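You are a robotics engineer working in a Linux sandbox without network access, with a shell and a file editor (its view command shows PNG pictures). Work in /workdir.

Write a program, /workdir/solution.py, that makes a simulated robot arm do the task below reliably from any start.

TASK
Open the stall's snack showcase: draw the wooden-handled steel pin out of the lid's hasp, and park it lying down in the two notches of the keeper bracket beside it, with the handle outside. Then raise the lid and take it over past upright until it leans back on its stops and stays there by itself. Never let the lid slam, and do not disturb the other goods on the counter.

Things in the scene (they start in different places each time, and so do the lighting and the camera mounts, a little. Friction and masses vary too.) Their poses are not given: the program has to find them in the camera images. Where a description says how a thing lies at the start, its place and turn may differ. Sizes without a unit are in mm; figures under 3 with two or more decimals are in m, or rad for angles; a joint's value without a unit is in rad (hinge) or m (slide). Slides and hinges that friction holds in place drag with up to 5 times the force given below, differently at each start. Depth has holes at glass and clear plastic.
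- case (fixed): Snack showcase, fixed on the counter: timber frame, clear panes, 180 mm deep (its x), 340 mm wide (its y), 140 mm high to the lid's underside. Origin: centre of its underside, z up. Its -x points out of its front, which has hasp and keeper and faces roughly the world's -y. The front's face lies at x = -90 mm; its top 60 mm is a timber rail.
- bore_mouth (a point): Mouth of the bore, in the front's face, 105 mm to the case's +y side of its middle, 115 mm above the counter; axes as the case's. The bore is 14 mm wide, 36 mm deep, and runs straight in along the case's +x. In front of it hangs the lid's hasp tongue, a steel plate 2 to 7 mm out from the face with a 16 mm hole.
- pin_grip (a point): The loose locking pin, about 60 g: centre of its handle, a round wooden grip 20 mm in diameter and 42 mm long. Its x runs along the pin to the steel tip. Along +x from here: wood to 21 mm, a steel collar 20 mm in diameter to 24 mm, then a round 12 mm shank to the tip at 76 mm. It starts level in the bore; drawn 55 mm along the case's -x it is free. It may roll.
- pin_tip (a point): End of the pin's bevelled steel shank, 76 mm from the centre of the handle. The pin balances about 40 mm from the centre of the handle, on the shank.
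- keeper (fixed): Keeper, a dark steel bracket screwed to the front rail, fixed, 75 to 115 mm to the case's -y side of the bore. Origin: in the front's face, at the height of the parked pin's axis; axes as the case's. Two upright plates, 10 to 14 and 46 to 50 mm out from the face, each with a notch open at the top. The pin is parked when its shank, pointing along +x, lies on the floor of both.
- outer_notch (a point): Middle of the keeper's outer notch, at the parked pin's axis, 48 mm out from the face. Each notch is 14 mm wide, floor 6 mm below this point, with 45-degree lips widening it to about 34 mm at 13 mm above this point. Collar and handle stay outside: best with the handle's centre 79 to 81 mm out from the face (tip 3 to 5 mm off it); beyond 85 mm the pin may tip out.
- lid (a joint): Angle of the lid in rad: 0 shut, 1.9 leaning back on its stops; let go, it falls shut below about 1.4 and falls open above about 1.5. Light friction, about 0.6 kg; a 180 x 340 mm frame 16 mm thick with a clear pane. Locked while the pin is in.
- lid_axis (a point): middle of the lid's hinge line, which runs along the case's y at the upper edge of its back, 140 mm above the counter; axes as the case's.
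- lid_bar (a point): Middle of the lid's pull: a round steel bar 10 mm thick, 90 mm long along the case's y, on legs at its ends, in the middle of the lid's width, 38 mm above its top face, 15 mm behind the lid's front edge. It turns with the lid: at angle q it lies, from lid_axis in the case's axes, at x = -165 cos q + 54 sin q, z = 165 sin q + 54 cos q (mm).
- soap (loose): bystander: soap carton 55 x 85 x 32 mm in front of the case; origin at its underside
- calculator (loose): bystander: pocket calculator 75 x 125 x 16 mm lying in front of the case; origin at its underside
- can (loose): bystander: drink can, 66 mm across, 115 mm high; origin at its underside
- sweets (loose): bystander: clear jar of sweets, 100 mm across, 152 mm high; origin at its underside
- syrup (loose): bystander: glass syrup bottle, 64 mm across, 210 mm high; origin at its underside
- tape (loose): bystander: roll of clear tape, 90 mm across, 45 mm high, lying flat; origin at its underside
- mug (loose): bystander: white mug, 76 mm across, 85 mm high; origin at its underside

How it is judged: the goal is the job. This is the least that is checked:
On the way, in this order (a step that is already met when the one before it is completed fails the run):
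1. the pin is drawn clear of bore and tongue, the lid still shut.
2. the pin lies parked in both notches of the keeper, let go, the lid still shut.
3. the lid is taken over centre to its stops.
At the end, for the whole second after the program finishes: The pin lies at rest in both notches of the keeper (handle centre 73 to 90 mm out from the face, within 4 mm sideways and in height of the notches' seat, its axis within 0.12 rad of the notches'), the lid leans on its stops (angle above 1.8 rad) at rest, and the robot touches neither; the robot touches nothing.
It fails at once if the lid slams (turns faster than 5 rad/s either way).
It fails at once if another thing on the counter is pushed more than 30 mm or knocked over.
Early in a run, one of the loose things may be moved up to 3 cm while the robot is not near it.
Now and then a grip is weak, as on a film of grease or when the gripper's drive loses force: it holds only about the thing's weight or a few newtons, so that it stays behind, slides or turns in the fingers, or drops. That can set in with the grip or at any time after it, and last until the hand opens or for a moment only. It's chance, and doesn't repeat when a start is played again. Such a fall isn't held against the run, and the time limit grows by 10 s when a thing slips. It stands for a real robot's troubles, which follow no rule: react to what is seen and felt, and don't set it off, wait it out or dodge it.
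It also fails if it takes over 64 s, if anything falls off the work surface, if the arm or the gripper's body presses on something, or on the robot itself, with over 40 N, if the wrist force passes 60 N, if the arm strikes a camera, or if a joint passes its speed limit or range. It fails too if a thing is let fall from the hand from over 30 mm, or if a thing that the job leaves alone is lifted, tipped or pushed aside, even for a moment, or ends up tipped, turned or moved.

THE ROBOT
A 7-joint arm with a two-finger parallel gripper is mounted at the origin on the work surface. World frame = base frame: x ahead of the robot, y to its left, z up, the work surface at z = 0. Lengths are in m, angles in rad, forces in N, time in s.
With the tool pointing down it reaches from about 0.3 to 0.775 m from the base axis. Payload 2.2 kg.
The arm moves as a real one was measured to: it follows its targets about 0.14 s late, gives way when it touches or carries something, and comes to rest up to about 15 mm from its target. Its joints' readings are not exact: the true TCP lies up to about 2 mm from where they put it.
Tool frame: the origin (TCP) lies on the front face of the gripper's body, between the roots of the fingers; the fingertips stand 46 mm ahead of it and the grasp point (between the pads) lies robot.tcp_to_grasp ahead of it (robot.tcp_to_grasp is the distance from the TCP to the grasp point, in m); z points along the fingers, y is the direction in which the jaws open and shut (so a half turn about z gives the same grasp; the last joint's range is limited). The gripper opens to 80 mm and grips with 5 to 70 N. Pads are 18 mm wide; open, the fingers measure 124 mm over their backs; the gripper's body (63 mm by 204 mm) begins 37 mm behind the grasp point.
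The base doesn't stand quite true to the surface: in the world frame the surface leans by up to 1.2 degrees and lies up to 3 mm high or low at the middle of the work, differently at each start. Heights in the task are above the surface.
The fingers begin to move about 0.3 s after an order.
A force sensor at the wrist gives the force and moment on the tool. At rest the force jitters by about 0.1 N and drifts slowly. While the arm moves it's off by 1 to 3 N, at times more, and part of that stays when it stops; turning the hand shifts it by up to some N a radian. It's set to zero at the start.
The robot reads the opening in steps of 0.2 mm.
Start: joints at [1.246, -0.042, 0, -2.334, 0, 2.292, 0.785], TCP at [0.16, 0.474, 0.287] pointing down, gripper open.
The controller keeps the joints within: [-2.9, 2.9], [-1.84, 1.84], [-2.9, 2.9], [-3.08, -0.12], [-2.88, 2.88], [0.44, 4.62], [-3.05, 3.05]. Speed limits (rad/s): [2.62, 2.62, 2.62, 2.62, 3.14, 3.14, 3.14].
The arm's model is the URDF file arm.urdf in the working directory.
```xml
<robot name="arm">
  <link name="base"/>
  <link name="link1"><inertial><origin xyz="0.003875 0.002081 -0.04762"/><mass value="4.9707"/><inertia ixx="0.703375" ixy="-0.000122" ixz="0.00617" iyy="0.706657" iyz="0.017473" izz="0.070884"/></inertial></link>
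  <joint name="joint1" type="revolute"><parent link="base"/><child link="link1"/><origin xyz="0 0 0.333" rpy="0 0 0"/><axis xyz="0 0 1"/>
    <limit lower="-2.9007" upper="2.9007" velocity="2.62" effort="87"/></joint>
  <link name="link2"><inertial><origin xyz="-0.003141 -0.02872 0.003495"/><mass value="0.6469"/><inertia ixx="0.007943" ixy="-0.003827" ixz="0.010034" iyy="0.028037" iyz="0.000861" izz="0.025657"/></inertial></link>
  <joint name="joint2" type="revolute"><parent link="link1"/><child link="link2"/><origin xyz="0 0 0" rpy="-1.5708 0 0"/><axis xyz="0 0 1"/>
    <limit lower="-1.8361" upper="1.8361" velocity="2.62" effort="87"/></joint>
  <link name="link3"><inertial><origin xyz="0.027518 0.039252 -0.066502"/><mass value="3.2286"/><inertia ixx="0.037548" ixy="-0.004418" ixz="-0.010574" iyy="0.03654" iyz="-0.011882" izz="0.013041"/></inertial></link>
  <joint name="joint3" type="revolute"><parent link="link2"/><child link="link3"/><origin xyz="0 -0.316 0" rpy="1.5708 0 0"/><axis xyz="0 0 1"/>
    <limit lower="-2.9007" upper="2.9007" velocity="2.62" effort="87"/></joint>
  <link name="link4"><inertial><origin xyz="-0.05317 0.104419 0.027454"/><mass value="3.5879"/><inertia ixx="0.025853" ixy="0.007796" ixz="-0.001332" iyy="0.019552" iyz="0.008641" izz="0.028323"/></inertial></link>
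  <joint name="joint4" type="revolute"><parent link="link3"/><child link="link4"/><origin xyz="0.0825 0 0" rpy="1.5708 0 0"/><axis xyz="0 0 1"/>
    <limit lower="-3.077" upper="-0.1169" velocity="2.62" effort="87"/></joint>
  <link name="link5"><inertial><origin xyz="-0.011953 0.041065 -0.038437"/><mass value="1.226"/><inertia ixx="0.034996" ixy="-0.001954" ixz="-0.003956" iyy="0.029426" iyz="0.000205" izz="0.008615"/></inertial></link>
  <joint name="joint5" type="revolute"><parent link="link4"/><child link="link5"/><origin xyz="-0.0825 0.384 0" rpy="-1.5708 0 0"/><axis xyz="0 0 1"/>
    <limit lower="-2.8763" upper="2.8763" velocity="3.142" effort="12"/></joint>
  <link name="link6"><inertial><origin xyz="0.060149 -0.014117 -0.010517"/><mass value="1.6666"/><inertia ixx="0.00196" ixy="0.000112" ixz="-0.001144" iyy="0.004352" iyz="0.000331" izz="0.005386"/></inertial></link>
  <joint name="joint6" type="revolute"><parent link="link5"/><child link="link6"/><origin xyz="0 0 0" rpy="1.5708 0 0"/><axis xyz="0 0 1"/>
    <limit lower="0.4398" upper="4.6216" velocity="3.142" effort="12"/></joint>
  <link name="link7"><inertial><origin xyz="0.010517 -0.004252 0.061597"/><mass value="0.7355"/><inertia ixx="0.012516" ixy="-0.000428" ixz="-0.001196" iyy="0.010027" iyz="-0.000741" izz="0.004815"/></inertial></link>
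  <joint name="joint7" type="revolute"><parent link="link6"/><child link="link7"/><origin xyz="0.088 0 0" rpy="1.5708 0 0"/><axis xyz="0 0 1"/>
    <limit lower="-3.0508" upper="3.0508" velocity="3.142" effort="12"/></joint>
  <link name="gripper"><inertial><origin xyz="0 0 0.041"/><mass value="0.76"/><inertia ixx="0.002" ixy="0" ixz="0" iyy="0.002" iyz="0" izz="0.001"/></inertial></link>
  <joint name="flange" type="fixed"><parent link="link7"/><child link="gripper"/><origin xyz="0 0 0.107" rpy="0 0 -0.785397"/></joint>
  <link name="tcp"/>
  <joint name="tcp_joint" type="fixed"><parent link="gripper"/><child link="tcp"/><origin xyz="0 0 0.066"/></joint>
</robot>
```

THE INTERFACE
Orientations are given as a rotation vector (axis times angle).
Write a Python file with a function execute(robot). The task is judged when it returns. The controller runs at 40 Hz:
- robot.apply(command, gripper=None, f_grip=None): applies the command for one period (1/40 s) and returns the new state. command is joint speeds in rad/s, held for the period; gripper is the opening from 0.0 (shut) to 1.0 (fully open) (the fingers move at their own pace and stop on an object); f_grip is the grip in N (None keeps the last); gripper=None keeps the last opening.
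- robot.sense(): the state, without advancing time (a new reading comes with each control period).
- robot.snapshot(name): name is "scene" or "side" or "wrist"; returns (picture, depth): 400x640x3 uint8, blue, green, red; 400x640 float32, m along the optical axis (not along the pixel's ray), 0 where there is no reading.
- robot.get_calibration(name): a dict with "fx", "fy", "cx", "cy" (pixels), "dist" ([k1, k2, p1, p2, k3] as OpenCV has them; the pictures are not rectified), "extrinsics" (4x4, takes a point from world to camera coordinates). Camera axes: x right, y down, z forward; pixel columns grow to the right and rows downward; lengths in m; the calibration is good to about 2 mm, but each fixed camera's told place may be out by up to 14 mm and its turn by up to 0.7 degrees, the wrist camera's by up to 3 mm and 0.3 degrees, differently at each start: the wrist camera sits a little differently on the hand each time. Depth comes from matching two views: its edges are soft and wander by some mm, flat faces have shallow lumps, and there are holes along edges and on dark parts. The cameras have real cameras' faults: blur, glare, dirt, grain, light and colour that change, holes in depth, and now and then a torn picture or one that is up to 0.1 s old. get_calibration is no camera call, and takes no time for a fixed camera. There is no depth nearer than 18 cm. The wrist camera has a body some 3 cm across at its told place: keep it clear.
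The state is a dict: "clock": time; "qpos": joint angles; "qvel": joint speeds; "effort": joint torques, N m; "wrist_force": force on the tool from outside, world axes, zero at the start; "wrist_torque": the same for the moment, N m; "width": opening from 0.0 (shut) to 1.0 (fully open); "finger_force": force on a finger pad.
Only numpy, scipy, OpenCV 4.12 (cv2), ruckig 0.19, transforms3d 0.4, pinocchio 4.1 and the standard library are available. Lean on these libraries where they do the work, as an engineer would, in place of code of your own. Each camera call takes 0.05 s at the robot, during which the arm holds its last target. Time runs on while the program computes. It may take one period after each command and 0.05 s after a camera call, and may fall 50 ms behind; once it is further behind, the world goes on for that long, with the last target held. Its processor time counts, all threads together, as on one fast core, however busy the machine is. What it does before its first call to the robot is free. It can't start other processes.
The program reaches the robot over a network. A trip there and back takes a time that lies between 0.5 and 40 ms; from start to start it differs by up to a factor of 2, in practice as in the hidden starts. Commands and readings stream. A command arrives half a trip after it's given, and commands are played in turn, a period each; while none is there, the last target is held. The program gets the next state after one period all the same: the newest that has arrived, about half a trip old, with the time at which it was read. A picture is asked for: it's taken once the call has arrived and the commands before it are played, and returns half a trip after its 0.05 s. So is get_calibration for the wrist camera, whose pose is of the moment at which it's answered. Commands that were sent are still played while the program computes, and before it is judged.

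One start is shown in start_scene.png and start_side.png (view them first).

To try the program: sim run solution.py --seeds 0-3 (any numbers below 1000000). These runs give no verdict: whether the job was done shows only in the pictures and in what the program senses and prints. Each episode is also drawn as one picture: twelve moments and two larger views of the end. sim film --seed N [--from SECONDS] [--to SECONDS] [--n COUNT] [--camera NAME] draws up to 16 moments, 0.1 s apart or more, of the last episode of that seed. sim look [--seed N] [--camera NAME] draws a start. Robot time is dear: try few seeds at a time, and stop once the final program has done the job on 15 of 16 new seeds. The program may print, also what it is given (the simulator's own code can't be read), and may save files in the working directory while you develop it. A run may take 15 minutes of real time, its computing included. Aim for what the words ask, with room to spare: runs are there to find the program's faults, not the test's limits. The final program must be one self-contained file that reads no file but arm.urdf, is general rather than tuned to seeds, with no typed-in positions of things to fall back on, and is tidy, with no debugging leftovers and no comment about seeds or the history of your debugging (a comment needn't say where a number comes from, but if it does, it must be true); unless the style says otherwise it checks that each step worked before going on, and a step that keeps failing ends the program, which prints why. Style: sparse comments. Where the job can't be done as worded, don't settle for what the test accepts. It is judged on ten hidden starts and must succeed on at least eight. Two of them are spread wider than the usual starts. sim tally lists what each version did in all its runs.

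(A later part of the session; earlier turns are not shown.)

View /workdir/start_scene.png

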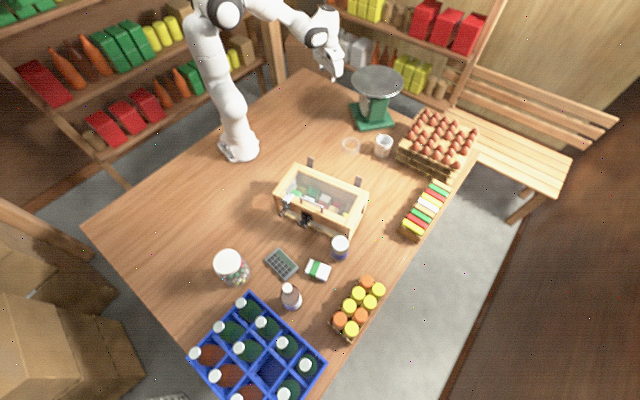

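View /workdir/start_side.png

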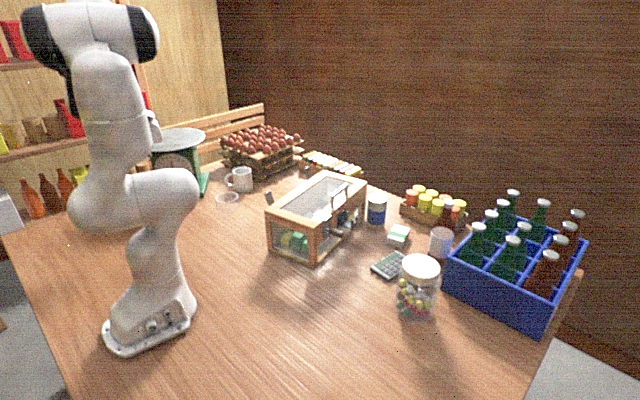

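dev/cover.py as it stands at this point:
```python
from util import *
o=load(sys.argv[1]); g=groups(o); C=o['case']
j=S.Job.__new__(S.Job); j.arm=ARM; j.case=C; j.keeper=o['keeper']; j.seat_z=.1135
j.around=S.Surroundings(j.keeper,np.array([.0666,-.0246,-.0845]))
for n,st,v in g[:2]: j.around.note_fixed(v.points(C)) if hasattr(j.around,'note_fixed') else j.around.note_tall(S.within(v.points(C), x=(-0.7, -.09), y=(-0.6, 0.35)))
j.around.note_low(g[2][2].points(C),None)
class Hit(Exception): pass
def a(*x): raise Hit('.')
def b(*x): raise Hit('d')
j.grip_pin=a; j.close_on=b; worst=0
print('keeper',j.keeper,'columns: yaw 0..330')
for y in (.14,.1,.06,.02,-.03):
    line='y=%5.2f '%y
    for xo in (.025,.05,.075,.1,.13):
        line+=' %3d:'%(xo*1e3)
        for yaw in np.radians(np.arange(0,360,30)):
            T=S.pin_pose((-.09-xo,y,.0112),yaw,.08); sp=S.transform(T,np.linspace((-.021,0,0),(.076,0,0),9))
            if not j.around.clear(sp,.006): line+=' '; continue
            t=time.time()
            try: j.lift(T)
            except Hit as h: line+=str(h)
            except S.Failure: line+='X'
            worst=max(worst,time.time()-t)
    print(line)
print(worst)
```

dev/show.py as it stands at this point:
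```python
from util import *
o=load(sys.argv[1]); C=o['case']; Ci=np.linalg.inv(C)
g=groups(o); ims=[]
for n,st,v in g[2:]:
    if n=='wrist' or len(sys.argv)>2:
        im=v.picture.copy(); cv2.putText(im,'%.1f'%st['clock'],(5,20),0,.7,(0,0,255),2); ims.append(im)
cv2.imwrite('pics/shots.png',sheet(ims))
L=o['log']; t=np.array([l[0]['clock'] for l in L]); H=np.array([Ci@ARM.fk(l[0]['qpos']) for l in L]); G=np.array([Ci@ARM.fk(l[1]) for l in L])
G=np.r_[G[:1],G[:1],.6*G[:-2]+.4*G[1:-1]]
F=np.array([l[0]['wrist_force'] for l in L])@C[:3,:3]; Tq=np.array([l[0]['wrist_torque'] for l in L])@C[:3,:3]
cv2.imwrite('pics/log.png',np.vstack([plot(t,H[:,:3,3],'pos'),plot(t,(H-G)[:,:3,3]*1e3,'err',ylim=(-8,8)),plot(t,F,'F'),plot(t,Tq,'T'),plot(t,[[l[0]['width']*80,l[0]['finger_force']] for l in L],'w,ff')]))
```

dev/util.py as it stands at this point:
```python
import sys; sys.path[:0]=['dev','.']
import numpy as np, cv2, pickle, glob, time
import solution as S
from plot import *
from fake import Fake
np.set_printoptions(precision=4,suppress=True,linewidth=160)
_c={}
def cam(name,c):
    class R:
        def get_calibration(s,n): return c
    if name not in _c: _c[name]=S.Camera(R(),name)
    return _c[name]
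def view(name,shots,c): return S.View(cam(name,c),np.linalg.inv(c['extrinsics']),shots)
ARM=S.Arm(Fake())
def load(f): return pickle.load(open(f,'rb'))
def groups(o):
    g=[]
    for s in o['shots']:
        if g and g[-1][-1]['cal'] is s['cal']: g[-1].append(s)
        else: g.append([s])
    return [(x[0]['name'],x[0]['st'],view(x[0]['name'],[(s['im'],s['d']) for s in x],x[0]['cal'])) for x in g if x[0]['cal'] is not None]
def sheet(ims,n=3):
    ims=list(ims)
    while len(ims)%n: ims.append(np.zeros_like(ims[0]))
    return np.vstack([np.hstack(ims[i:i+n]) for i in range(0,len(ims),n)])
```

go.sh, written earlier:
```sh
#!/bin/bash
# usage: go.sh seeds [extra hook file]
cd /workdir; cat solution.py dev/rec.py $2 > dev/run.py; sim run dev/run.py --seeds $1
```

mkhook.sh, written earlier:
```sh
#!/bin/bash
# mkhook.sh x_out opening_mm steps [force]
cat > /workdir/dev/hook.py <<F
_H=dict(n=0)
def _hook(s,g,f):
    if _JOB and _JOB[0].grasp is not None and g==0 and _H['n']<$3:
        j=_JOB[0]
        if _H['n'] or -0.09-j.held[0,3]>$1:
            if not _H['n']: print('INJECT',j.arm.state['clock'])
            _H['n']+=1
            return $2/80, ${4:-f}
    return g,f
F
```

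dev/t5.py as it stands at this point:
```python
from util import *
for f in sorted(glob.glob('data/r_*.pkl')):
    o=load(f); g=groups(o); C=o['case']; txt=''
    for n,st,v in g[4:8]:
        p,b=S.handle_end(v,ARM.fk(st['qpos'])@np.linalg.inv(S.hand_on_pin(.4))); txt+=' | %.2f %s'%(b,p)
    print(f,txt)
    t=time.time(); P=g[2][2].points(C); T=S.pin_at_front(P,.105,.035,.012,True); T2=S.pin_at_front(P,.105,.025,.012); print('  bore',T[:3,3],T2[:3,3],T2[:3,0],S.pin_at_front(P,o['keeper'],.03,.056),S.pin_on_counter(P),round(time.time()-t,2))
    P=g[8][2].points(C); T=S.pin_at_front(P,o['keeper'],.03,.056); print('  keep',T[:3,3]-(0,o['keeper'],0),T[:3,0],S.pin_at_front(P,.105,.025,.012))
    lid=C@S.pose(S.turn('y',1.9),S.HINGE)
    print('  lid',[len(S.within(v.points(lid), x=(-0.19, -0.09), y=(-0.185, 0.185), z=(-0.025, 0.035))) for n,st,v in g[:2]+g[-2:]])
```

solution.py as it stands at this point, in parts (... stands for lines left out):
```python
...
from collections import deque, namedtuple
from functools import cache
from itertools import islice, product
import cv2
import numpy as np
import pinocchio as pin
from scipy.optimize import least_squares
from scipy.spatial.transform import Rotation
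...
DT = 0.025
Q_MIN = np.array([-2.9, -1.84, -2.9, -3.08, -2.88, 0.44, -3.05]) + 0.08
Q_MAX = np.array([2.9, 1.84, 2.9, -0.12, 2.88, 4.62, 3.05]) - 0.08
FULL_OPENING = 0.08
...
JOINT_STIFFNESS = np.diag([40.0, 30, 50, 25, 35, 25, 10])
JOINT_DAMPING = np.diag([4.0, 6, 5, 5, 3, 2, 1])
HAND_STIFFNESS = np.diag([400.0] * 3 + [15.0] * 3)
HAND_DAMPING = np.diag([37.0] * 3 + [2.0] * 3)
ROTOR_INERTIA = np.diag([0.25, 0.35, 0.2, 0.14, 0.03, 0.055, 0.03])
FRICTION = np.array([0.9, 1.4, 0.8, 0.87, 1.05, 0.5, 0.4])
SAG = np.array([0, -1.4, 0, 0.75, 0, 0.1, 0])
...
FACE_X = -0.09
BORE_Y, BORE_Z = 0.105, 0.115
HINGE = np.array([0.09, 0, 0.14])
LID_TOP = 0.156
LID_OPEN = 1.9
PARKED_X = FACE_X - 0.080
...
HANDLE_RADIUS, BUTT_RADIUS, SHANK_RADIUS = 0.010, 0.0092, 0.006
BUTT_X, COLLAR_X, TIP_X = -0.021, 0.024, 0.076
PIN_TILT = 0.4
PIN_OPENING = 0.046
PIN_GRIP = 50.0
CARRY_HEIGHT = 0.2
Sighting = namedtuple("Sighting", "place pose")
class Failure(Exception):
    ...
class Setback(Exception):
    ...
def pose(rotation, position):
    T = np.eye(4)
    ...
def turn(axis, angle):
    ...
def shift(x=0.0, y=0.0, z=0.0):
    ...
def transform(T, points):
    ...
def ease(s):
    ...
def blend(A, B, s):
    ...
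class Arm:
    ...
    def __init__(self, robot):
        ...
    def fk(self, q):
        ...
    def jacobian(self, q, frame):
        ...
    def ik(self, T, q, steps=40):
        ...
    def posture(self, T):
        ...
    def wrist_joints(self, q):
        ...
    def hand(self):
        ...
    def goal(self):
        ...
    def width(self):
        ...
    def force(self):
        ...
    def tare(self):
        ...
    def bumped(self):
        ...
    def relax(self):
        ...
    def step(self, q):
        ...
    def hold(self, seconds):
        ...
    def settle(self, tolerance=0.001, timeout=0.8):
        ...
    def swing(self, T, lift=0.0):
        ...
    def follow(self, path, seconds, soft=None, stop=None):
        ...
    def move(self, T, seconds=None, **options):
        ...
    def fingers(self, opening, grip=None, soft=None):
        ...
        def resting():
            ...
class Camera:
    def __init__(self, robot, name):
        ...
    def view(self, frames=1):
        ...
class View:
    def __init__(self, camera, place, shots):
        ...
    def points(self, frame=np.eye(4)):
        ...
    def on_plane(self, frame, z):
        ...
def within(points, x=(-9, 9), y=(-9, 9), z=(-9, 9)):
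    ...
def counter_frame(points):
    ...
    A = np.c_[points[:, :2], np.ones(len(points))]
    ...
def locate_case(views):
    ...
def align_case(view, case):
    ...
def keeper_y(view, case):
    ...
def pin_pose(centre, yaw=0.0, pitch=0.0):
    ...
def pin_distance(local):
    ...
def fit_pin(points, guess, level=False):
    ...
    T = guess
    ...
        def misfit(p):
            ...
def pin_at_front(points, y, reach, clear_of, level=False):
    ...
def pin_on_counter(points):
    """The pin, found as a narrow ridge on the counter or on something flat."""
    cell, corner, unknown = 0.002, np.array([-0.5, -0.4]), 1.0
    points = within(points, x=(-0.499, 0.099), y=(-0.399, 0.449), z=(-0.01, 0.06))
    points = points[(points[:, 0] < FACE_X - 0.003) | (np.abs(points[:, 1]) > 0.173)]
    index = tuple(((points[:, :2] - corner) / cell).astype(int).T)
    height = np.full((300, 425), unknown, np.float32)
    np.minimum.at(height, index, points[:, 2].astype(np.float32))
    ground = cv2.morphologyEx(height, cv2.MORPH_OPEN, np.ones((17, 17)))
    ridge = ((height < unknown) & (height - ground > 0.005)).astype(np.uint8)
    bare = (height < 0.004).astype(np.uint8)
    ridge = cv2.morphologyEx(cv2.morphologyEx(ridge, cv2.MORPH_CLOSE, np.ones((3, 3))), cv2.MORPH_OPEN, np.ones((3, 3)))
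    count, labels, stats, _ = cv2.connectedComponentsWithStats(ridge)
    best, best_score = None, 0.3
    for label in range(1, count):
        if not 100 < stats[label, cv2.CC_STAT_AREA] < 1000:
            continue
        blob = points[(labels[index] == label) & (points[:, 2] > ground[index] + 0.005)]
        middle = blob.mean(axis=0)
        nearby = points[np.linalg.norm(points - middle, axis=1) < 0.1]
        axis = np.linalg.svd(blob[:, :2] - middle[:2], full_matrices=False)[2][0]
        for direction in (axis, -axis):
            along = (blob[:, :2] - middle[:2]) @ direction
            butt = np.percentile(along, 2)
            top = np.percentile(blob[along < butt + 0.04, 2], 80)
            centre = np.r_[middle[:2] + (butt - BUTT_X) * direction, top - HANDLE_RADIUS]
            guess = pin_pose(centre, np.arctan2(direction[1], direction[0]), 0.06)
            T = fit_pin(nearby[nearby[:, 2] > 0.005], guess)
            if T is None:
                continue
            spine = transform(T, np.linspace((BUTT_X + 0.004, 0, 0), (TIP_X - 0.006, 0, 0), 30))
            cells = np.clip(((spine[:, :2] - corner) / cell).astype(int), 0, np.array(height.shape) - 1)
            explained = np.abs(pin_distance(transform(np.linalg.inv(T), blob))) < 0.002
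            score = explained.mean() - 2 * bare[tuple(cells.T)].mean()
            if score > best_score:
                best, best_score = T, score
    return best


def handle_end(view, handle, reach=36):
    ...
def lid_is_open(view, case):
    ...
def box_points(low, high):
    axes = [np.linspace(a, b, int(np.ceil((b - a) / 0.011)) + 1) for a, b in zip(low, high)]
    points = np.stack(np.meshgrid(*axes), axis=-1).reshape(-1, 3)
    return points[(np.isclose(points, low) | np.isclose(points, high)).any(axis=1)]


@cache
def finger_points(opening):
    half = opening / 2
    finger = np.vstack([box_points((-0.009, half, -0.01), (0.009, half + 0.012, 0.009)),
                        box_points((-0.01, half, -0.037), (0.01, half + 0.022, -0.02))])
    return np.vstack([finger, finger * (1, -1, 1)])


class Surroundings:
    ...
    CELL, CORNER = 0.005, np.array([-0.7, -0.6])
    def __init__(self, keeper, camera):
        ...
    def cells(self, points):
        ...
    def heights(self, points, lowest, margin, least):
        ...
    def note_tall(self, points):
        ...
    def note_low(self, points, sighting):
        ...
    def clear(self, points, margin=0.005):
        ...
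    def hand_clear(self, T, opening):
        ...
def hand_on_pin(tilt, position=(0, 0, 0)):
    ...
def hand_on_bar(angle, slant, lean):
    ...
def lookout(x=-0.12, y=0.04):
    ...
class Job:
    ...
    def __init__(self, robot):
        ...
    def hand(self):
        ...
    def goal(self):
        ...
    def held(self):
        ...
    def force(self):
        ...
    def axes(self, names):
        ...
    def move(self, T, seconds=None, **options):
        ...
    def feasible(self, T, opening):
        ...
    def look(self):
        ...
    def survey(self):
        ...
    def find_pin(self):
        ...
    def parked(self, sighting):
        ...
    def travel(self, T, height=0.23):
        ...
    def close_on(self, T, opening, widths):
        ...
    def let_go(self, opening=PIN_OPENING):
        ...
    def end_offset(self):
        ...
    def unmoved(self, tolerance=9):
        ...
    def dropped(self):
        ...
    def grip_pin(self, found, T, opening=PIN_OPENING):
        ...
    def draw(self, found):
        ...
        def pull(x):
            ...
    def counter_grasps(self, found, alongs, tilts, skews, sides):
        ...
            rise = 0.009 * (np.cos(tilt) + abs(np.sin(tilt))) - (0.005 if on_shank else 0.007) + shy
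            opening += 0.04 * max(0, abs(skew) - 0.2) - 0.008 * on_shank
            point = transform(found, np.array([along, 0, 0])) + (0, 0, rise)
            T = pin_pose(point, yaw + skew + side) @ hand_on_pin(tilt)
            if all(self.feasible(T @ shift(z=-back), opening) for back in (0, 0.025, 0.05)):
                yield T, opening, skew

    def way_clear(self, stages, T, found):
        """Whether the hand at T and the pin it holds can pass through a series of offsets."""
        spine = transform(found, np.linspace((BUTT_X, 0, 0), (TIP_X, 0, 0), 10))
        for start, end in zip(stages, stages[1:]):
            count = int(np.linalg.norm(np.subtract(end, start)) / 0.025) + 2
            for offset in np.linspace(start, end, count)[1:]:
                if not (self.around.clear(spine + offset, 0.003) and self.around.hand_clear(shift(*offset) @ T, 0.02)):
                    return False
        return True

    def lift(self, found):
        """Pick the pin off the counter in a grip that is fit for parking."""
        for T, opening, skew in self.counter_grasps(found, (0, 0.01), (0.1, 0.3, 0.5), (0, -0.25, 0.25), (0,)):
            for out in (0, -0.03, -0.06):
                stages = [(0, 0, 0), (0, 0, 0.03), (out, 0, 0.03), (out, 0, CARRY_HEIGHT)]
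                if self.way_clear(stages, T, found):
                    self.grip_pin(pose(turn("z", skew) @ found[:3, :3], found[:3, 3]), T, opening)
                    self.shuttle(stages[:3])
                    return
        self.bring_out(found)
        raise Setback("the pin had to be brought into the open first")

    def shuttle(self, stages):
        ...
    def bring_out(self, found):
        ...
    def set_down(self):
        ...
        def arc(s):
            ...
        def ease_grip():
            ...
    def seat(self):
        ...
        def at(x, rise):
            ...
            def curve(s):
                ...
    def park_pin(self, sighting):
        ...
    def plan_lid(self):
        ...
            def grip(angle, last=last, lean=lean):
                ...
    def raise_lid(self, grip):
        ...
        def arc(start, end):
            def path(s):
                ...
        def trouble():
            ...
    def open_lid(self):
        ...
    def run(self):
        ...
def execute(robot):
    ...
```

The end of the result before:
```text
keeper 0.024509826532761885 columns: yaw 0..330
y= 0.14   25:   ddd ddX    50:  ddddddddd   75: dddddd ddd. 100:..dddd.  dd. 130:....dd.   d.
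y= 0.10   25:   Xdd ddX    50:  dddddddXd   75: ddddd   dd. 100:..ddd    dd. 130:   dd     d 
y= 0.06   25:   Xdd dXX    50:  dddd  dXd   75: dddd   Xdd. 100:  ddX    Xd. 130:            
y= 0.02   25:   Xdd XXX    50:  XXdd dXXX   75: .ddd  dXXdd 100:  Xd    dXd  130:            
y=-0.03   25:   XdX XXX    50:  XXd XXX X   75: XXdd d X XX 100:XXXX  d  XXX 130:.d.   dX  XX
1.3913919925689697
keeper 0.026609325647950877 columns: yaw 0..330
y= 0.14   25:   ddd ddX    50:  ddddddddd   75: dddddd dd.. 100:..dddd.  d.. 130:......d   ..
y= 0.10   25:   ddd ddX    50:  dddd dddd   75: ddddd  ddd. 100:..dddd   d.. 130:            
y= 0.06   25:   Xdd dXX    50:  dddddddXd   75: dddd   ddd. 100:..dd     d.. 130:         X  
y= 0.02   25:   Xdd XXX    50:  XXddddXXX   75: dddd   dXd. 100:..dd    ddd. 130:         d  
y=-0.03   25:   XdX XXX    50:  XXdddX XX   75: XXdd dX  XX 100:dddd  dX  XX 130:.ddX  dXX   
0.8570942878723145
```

```bash
cd /workdir; python3 - <<'E'
s=open('solution.py').read()
a=s.index('    def way_clear'); b=s.index('    def lift(self')
s=s[:a]+'''    def way_clear(self, stages, T, found):
        """Whether the hand at T and its pin can pass through offsets: up first, then out, then on."""
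        shape = transform(found, PIN_POINTS)
        for leg, (start, end) in enumerate(zip(stages, stages[1:])):
            count = int(np.linalg.norm(np.subtract(end, start)) / 0.025) + 2
            for offset in np.linspace(start, end, count)[1:]:
                if leg > 0 and not self.around.clear(shape + offset, 0.003 if leg > 1 else -0.004):
                    return False
                if not self.around.hand_clear(shift(*offset) @ T, 0.02):
                    return False
        return True

'''+s[b:]
s=s.replace('''@cache
def finger_points''','''PIN_POINTS = np.vstack([box_points((BUTT_X, -0.01, -0.01), (COLLAR_X, 0.01, 0.01)),
                        box_points((COLLAR_X, -0.006, -0.006), (TIP_X, 0.006, 0.006))])


@cache
def finger_points''')
open('solution.py','w').write(s)
E
python3 dev/cover.py data/r_219925985.pkl; dev/mkhook.sh 0.06 19.8 40; dev/go.sh 10 dev/hook.py; dev/mkhook.sh 0.115 19.85 30; dev/go.sh 11 dev/hook.py
```

```text
keeper 0.024509826532761885 columns: yaw 0..330
y= 0.14   25:   ddd ddX    50:  ddddddddd   75: dddddd ddd. 100:..dddd.  dd. 130:....dd.   d.
y= 0.10   25:   Xdd ddX    50:  dddddddXd   75: ddddd   dd. 100:..ddd    dd. 130:   dd     X 
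y= 0.06   25:   Xdd dXX    50:  dddd  dXd   75: dddd   Xdd. 100:  ddX    Xd. 130:            
y= 0.02   25:   Xdd XXX    50:  XXdd dXXX   75: .ddd  dXXdd 100:  XX    dXd  130:            
y=-0.03   25:   XdX XXX    50:  XXd XXX X   75: XXdd d X XX 100:XXXX  d  XXX 130:.d.   dX  XX
1.6258363723754883
seed 10: ran (52.81 s, 0.68 s of it while the program computed)
  peaks (forces smoothed over 0.04 s; joint_speed as a share of its limit): {'wrist_N': 11.01, 'joint_speed': 0.49}
  printed:
       end (array([-9,  5]), 0.761630268686002) 6.5
       end (array([-8,  4]), 0.76121581083479) 6.5
       end (array([-6,  3]), 0.7548432413126349) 6.5
       end (array([-7,  6]), 0.7459641281440986) 7.4
    9.1 s: the pin slipped while it was drawn
        bore [-0.138   0.1047  0.1081] [0.9935 0.0141 0.1126] -0.004319527351452548 0.11343154684958173
       end (array([-7,  3]), 0.7779898142819128) 14.1
       end (array([-7,  3]), 0.7776919759738329) 14.1
       end (array([-6,  4]), 0.7739183917794511) 14.1
    INJECT 14.7167
       end (array([-14,  33]), 0.2805311850366627) 16.7
       end (array([-15,  31]), 0.2737867584875816) 16.7
       end (array([-15,  34]), 0.2793226799994578) 16.7
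    23.3 s: the pin did not stay as it was gripped
        counter [-0.2284  0.2077  0.0117] [ 0.9965  0.009  -0.0829] -0.004319527351452548 0.11343154684958173
       end (array([-6,  6]), 0.733983252873632) 28.9
       end (array([-6,  6]), 0.7348287286521562) 28.9
       end (array([-6,  6]), 0.7352383808557493) 28.9
       end (array([-7,  7]), 0.748856984841447) 31.4
       seat [-0.1744 -0.0043  0.1126] [-0.9396  1.4314  2.8712]
       face True [-0.1685 -0.0041  0.1131] [-3.5124  0.9306  0.3431]
       release [-0.1699 -0.0041  0.1131] [0.0587 0.6109 0.37  ]
        keeper [-0.1697 -0.0061  0.1127] [0.9998 0.0177 0.0034] -0.004319527351452548 0.11343154684958173
       lid True 0.009346583850931676 [-5.3084  2.9431  0.0451] [-0.0042  0.0003  0.0014] [ 0.5297  0.5574  0.     -1.4591 -0.682   1.7318  1.6411]
    Done: the pin is parked and the lid leans on its stops.
    data/r_220517109.pkl t=51.4
seed 10 drawn, picture: /workdir/pics/film_26_10.png
1 run
seed 11: ran (58.18 s, 0.65 s of it while the program computed)
  peaks (forces smoothed over 0.04 s; joint_speed as a share of its limit): {'wrist_N': 10.23, 'joint_speed': 0.54}
  printed:
       end (array([6, 6]), 0.6819136344467371) 6.4
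       end (array([6, 4]), 0.693870901393122) 6.4
       end (array([6, 6]), 0.7033054117984886) 6.4
       end (array([5, 4]), 0.736895520583936) 7.3
    INJECT 8.8333
       end (array([-8, 31]), 0.3183965767245304) 9.8
       end (array([-11,  31]), 0.3422955588378185) 9.8
       end (array([-14,  30]), 0.2474973822530867) 9.8
    11.8 s: the pin did not stay as it was gripped
        counter [-0.1861 -0.0147  0.0113] [-0.9703  0.2283 -0.0801] -0.003339379346200382 0.1136765361563956
    22.1 s: the pin had to be brought into the open first
        counter [-0.2409  0.2227  0.0105] [-0.9713  0.2254 -0.0764] -0.003339379346200382 0.1136765361563956
       end (array([-3, 18]), 0.46597589557065255) 30.9
       end (array([-3, 18]), 0.48619177020583493) 30.9
       end (array([-3, 18]), 0.48029049542757185) 30.9
       end (array([-1, 17]), 0.6978174691887866) 36.7
       seat [-0.1747 -0.0059  0.1127] [ 0.4193 -0.7133  3.2579]
       face True [-0.1722 -0.0062  0.1134] [-3.8472  0.887   0.754 ]
       release [-0.1743 -0.0064  0.1133] [0.6574 0.1773 0.7331]
        keeper [-0.1696 -0.0045  0.1126] [0.9998 0.0172 0.0076] -0.003339379346200382 0.1136765361563956
       lid True 0.009346583850931676 [-1.313   3.7368  2.4733] [-0.0053  0.001   0.0007] [ 0.669   0.6801  0.     -1.279  -0.6836  1.6663  1.6398]
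    Done: the pin is parked and the lid leans on its stops.
    data/r_220582613.pkl t=56.8
seed 11 drawn, picture: /workdir/pics/film_27_11.png
1 run
```

```bash
cd /workdir; sim film --seed 11 --from 11 --to 31 --n 16 --camera wrist; python3 dev/show.py data/r_220517109.pkl; cp pics/log.png pics/log10.png; python3 dev/show.py data/r_220582613.pkl
```

View /workdir/pics/part_4_11.png

View /workdir/pics/log.png

View /workdir/pics/log10.png

```text
picture: /workdir/pics/part_4_11.png
```

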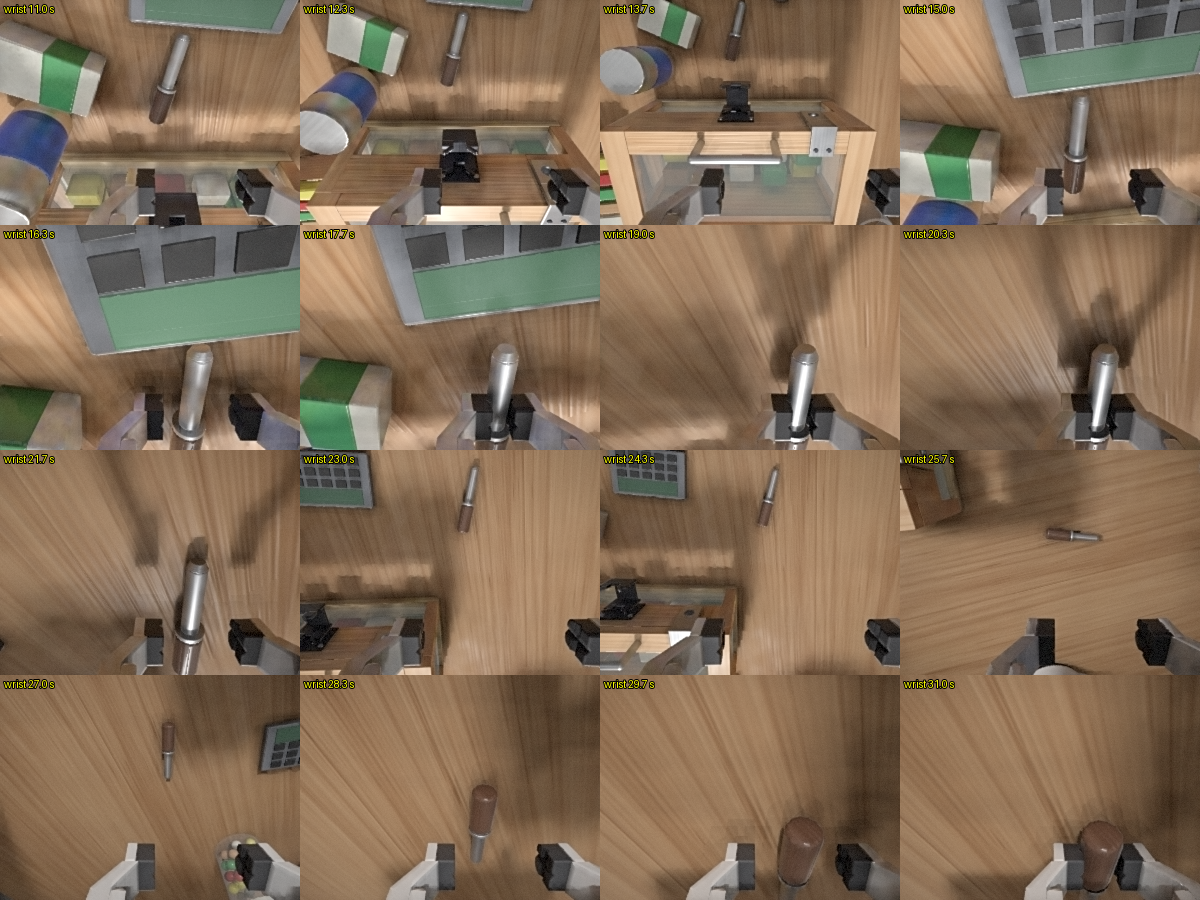

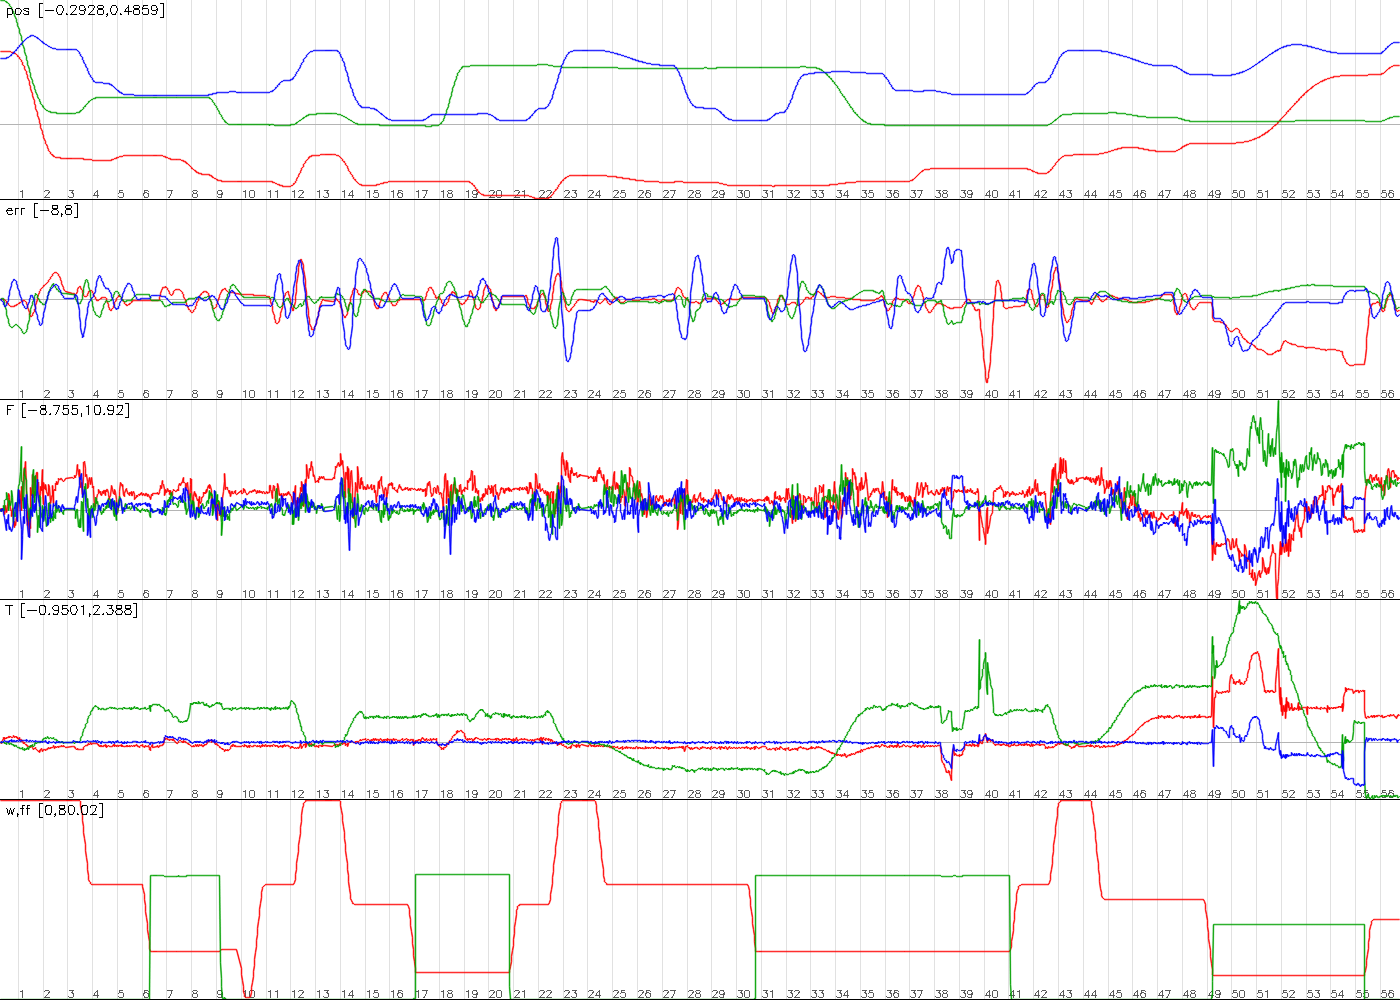

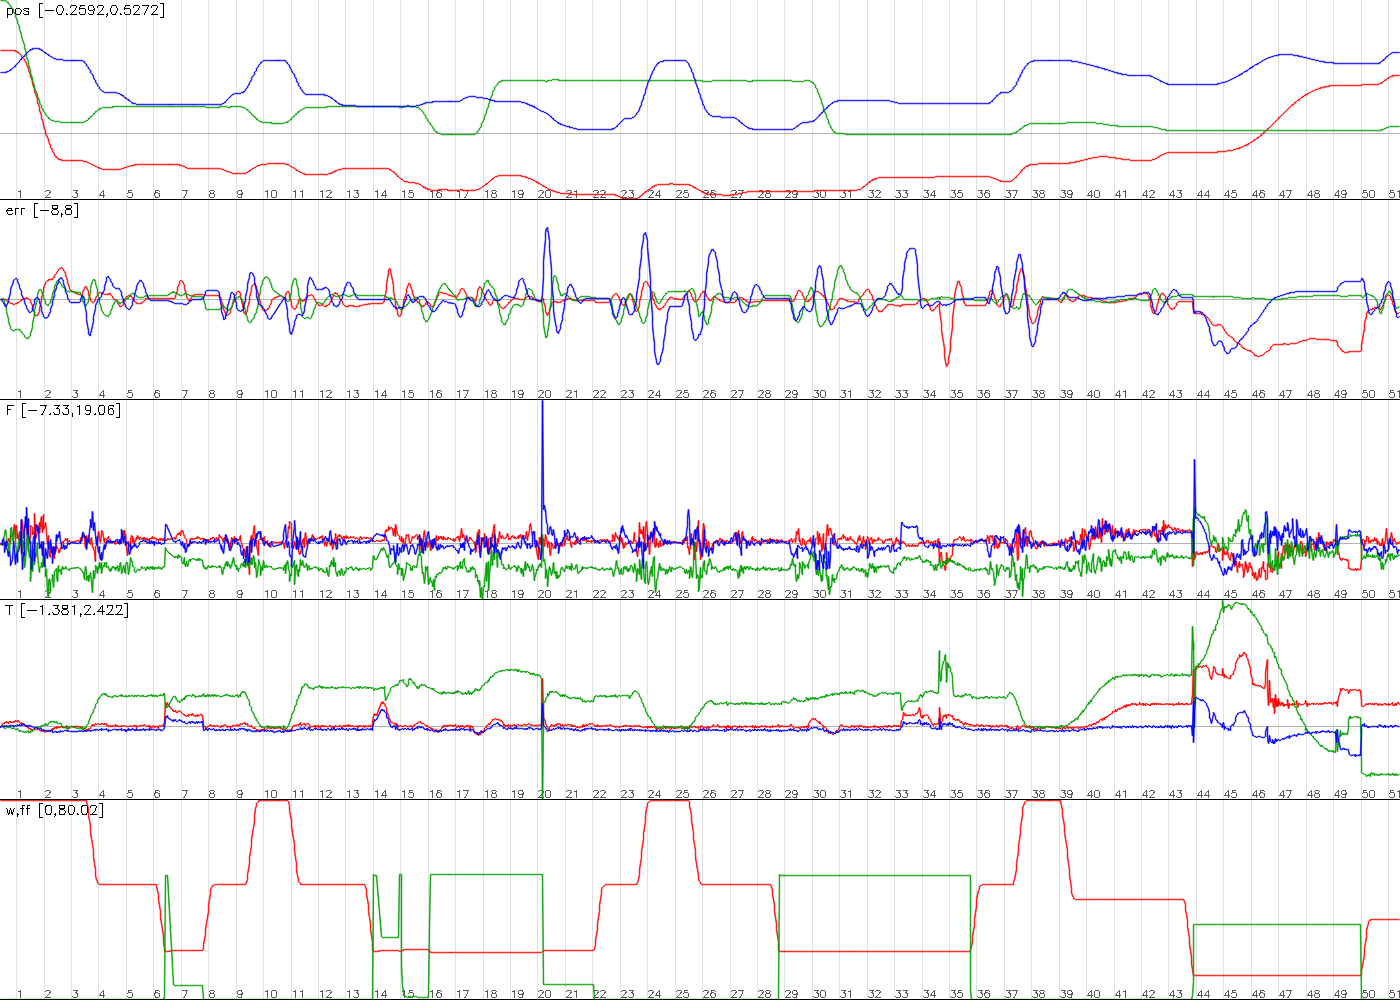

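```bash
cd /workdir; sed 's/            if score > best_score:/            DBG.append((np.round(T[:3,3],3),np.round(T[:3,0],2),round(score,2),round(explained.mean(),2),len(blob),round(np.ptp(along),3)))\n&/; s/^DT = /DBG=[]\nDT = /' solution.py > dev/dbg.py
cat > dev/t8.py <<'E'
from util import *
import dbg
for f in sorted(glob.glob('data/r_*.pkl')):
    o=load(f); C=o['case']
    for n,st,v in groups(o):
        H=np.linalg.inv(C)@ARM.fk(st['qpos'])
        if n=='wrist' and abs(H[2,3]-.29)<.01 and H[2,2]<-.99:
            dbg.DBG.clear(); t=time.time(); T=dbg.pin_on_counter(v.points(C))
            if dbg.DBG: print(f,round(st['clock'],1),round(time.time()-t,2)); [print('    ',*d) for d in dbg.DBG]
E
python3 dev/t8.py | sed 's/np.float64//g'
cat > dev/sweep.py <<'E'
from util import *
rng=np.random.default_rng(0)
j=S.Job.__new__(S.Job); j.arm=ARM
for name,rx,ry,ra in (('usual',.055,.105,.3),('x1.4',.077,.147,.42),('x1.8',.1,.19,.55)):
    bad={};ex=[]
    for i in range(300):
        x,y,a=np.array([.58,.025,0])+rng.uniform(-1,1,3)*(rx,ry,ra); j.case=C=S.pose(S.turn('z',np.pi/2+a),(x,y,0))
        for k,T in dict(look=S.lookout(),look2=S.lookout(-.2,.21),look3=S.lookout(-.17,.17),bore=S.hand_on_pin(.4,(-.123,.105,.113)),stand=S.hand_on_pin(.4,(-.224,-.01,.125)),down=S.hand_on_pin(.4,(-.24,.21,.015)),down0=S.hand_on_pin(.7,(-.165,.21,.125))).items():
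            if ARM.posture(C@T) is None: bad[k]=bad.get(k,0)+1
        try: j.plan_lid()
        except S.Failure: bad['lid']=bad.get('lid',0)+1; ex.append(np.round((x,y,a),2))
    print(name,bad,ex[:6])
E
python3 dev/sweep.py
```

```text
data/r_219107314.pkl 2.9 0.09
     [-0.212 -0.15   0.024] [-0.16  0.99  0.06] 0.29 0.36 135 0.023
data/r_219111016.pkl 2.7 0.11
     [-0.256 -0.224  0.039] [0.1  0.99 0.04] -0.91 0.42 543 0.032
data/r_219111016.pkl 14.9 0.09
     [ 0.015 -0.284  0.05 ] [ 0.99 -0.16  0.06] 0.76 0.76 436 0.068
     [ 0.054 -0.293  0.049] [-0.95  0.3   0.09] 0.72 0.72 436 0.068
data/r_219249754.pkl 2.9 0.11
     [-0.227 -0.124  0.024] [0.9  0.43 0.04] -0.11 0.76 274 0.032
     [-0.218 -0.117  0.023] [-0.87 -0.49 -0.01] 0.15 0.42 274 0.032
data/r_219252524.pkl 3.0 0.12
     [-0.225 -0.135  0.024] [0.71 0.7  0.08] -0.16 0.7 323 0.033
     [-0.222 -0.131  0.023] [-0.74 -0.68  0.01] 0.43 0.63 323 0.033
data/r_219252524.pkl 15.2 0.11
     [-0.228 -0.132  0.024] [0.43 0.9  0.08] -0.04 0.63 271 0.03
     [-0.229 -0.132  0.023] [-0.52 -0.85 -0.01] 0.15 0.68 271 0.03
data/r_219293554.pkl 14.9 0.08
     [ 0.033 -0.301  0.051] [ 1.   -0.07  0.06] 0.44 0.44 797 0.053
     [ 0.074 -0.307  0.05 ] [-0.98  0.19  0.07] 0.51 0.51 797 0.053
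data/r_219297998.pkl 14.7 0.1
     [-0.243 -0.227  0.039] [0.01 0.99 0.12] -0.14 0.4 1016 0.074
data/r_219872622.pkl 2.9 0.12
     [-0.135 -0.268  0.043] [-0.99 -0.17  0.03] 0.39 0.39 1105 0.084
data/r_219872622.pkl 10.3 0.11
     [-0.139 -0.268  0.042] [-0.99 -0.14 -0.08] -0.03 0.37 607 0.059
data/r_219925985.pkl 11.1 0.07
     [-0.21   0.105  0.011] [ 1.   -0.02 -0.08] 0.96 0.96 1493 0.098
     [-0.161  0.102  0.003] [-0.99 -0.02  0.12] 0.36 0.36 1493 0.098
data/r_220133228.pkl 2.8 0.11
     [-0.227 -0.123  0.024] [0.9  0.44 0.05] -0.21 0.73 262 0.033
     [-0.219 -0.117  0.023] [-0.86 -0.51 -0.  ] 0.11 0.38 262 0.033
data/r_220133228.pkl 17.3 0.08
     [-0.275  0.172  0.006] [ 0.97 -0.    0.26] 0.35 0.75 1567 0.074
     [-0.246  0.173  0.011] [-1.   -0.01 -0.08] 0.98 0.98 1567 0.074
data/r_220212448.pkl 2.9 0.09
     [-0.224 -0.138  0.024] [0.89 0.45 0.07] -0.26 0.6 292 0.032
     [-0.216 -0.131  0.023] [-0.82 -0.58 -0.01] 0.23 0.43 292 0.032
data/r_220212448.pkl 17.8 0.07
     [-0.241  0.17   0.012] [ 1.   -0.01 -0.08] 0.99 0.99 1707 0.098
     [-0.189  0.168  0.003] [-0.99 -0.03  0.15] 0.41 0.41 1707 0.098
data/r_220212448.pkl 31.4 0.09
     [-0.228 -0.133  0.024] [0.47 0.88 0.08] -0.04 0.62 303 0.03
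     [-0.228 -0.131  0.023] [-0.53 -0.85 -0.  ] 0.11 0.64 303 0.03
data/r_220517109.pkl 3.0 0.09
     [-0.219 -0.128  0.024] [0.77 0.64 0.09] -0.22 0.64 278 0.034
     [-0.214 -0.122  0.023] [-0.74 -0.67 -0.01] 0.31 0.38 278 0.034
data/r_220517109.pkl 10.4 0.1
     [-0.217 -0.131  0.024] [0.87 0.49 0.05] -0.18 0.69 254 0.033
     [-0.208 -0.127  0.024] [-0.9  -0.43 -0.01] 0.18 0.44 254 0.033
data/r_220517109.pkl 25.0 0.08
     [-0.228  0.208  0.012] [ 1.    0.01 -0.08] 0.97 0.97 1510 0.099
     [-0.178  0.21   0.004] [-0.99  0.06  0.14] 0.37 0.37 1510 0.099
data/r_220517109.pkl 38.6 0.08
     [-0.218 -0.13   0.024] [0.96 0.28 0.08] -0.57 0.3 236 0.032
     [-0.208 -0.127  0.023] [-0.92 -0.39 -0.  ] 0.12 0.46 236 0.032
data/r_220582613.pkl 2.9 0.09
     [-0.224 -0.141  0.024] [-0.06  0.99  0.09] 0.48 0.55 176 0.024
data/r_220582613.pkl 13.4 0.12
     [-0.236 -0.001  0.003] [ 0.97 -0.19  0.15] 0.45 0.45 1792 0.099
     [-0.186 -0.015  0.011] [-0.97  0.23 -0.08] 0.98 0.98 1792 0.099
     [-0.237 -0.138  0.023] [ 0.63 -0.78 -0.03] -0.3 0.44 220 0.029
     [-0.233 -0.144  0.024] [-0.63  0.77  0.08] 0.38 0.58 220 0.029
data/r_220582613.pkl 23.8 0.07
     [-0.289  0.233  0.003] [ 0.95 -0.29  0.12] 0.41 0.41 1690 0.099
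     [-0.241  0.223  0.01 ] [-0.97  0.23 -0.08] 0.97 0.97 1690 0.099
data/r_220582613.pkl 43.9 0.08
     [-0.233 -0.151  0.023] [ 0.99 -0.15  0.04] 0.02 0.42 171 0.024
     [-0.236 -0.15   0.023] [-0.95  0.3  -0.01] 0.67 0.67 171 0.024
usual {} []
x1.4 {'down0': 10, 'stand': 12, 'look2': 1, 'look3': 1, 'lid': 1} [array([ 0.65,  0.16, -0.42])]
x1.8 {'look2': 13, 'down': 7, 'down0': 25, 'stand': 28, 'look': 7, 'look3': 10, 'bore': 5, 'lid': 6} [array([ 0.67,  0.12, -0.42]), array([ 0.63,  0.2 , -0.49]), array([ 0.66,  0.14, -0.4 ]), array([ 0.48,  0.2 , -0.54]), array([ 0.67,  0.11, -0.47]), array([ 0.6 ,  0.19, -0.5 ])]
```

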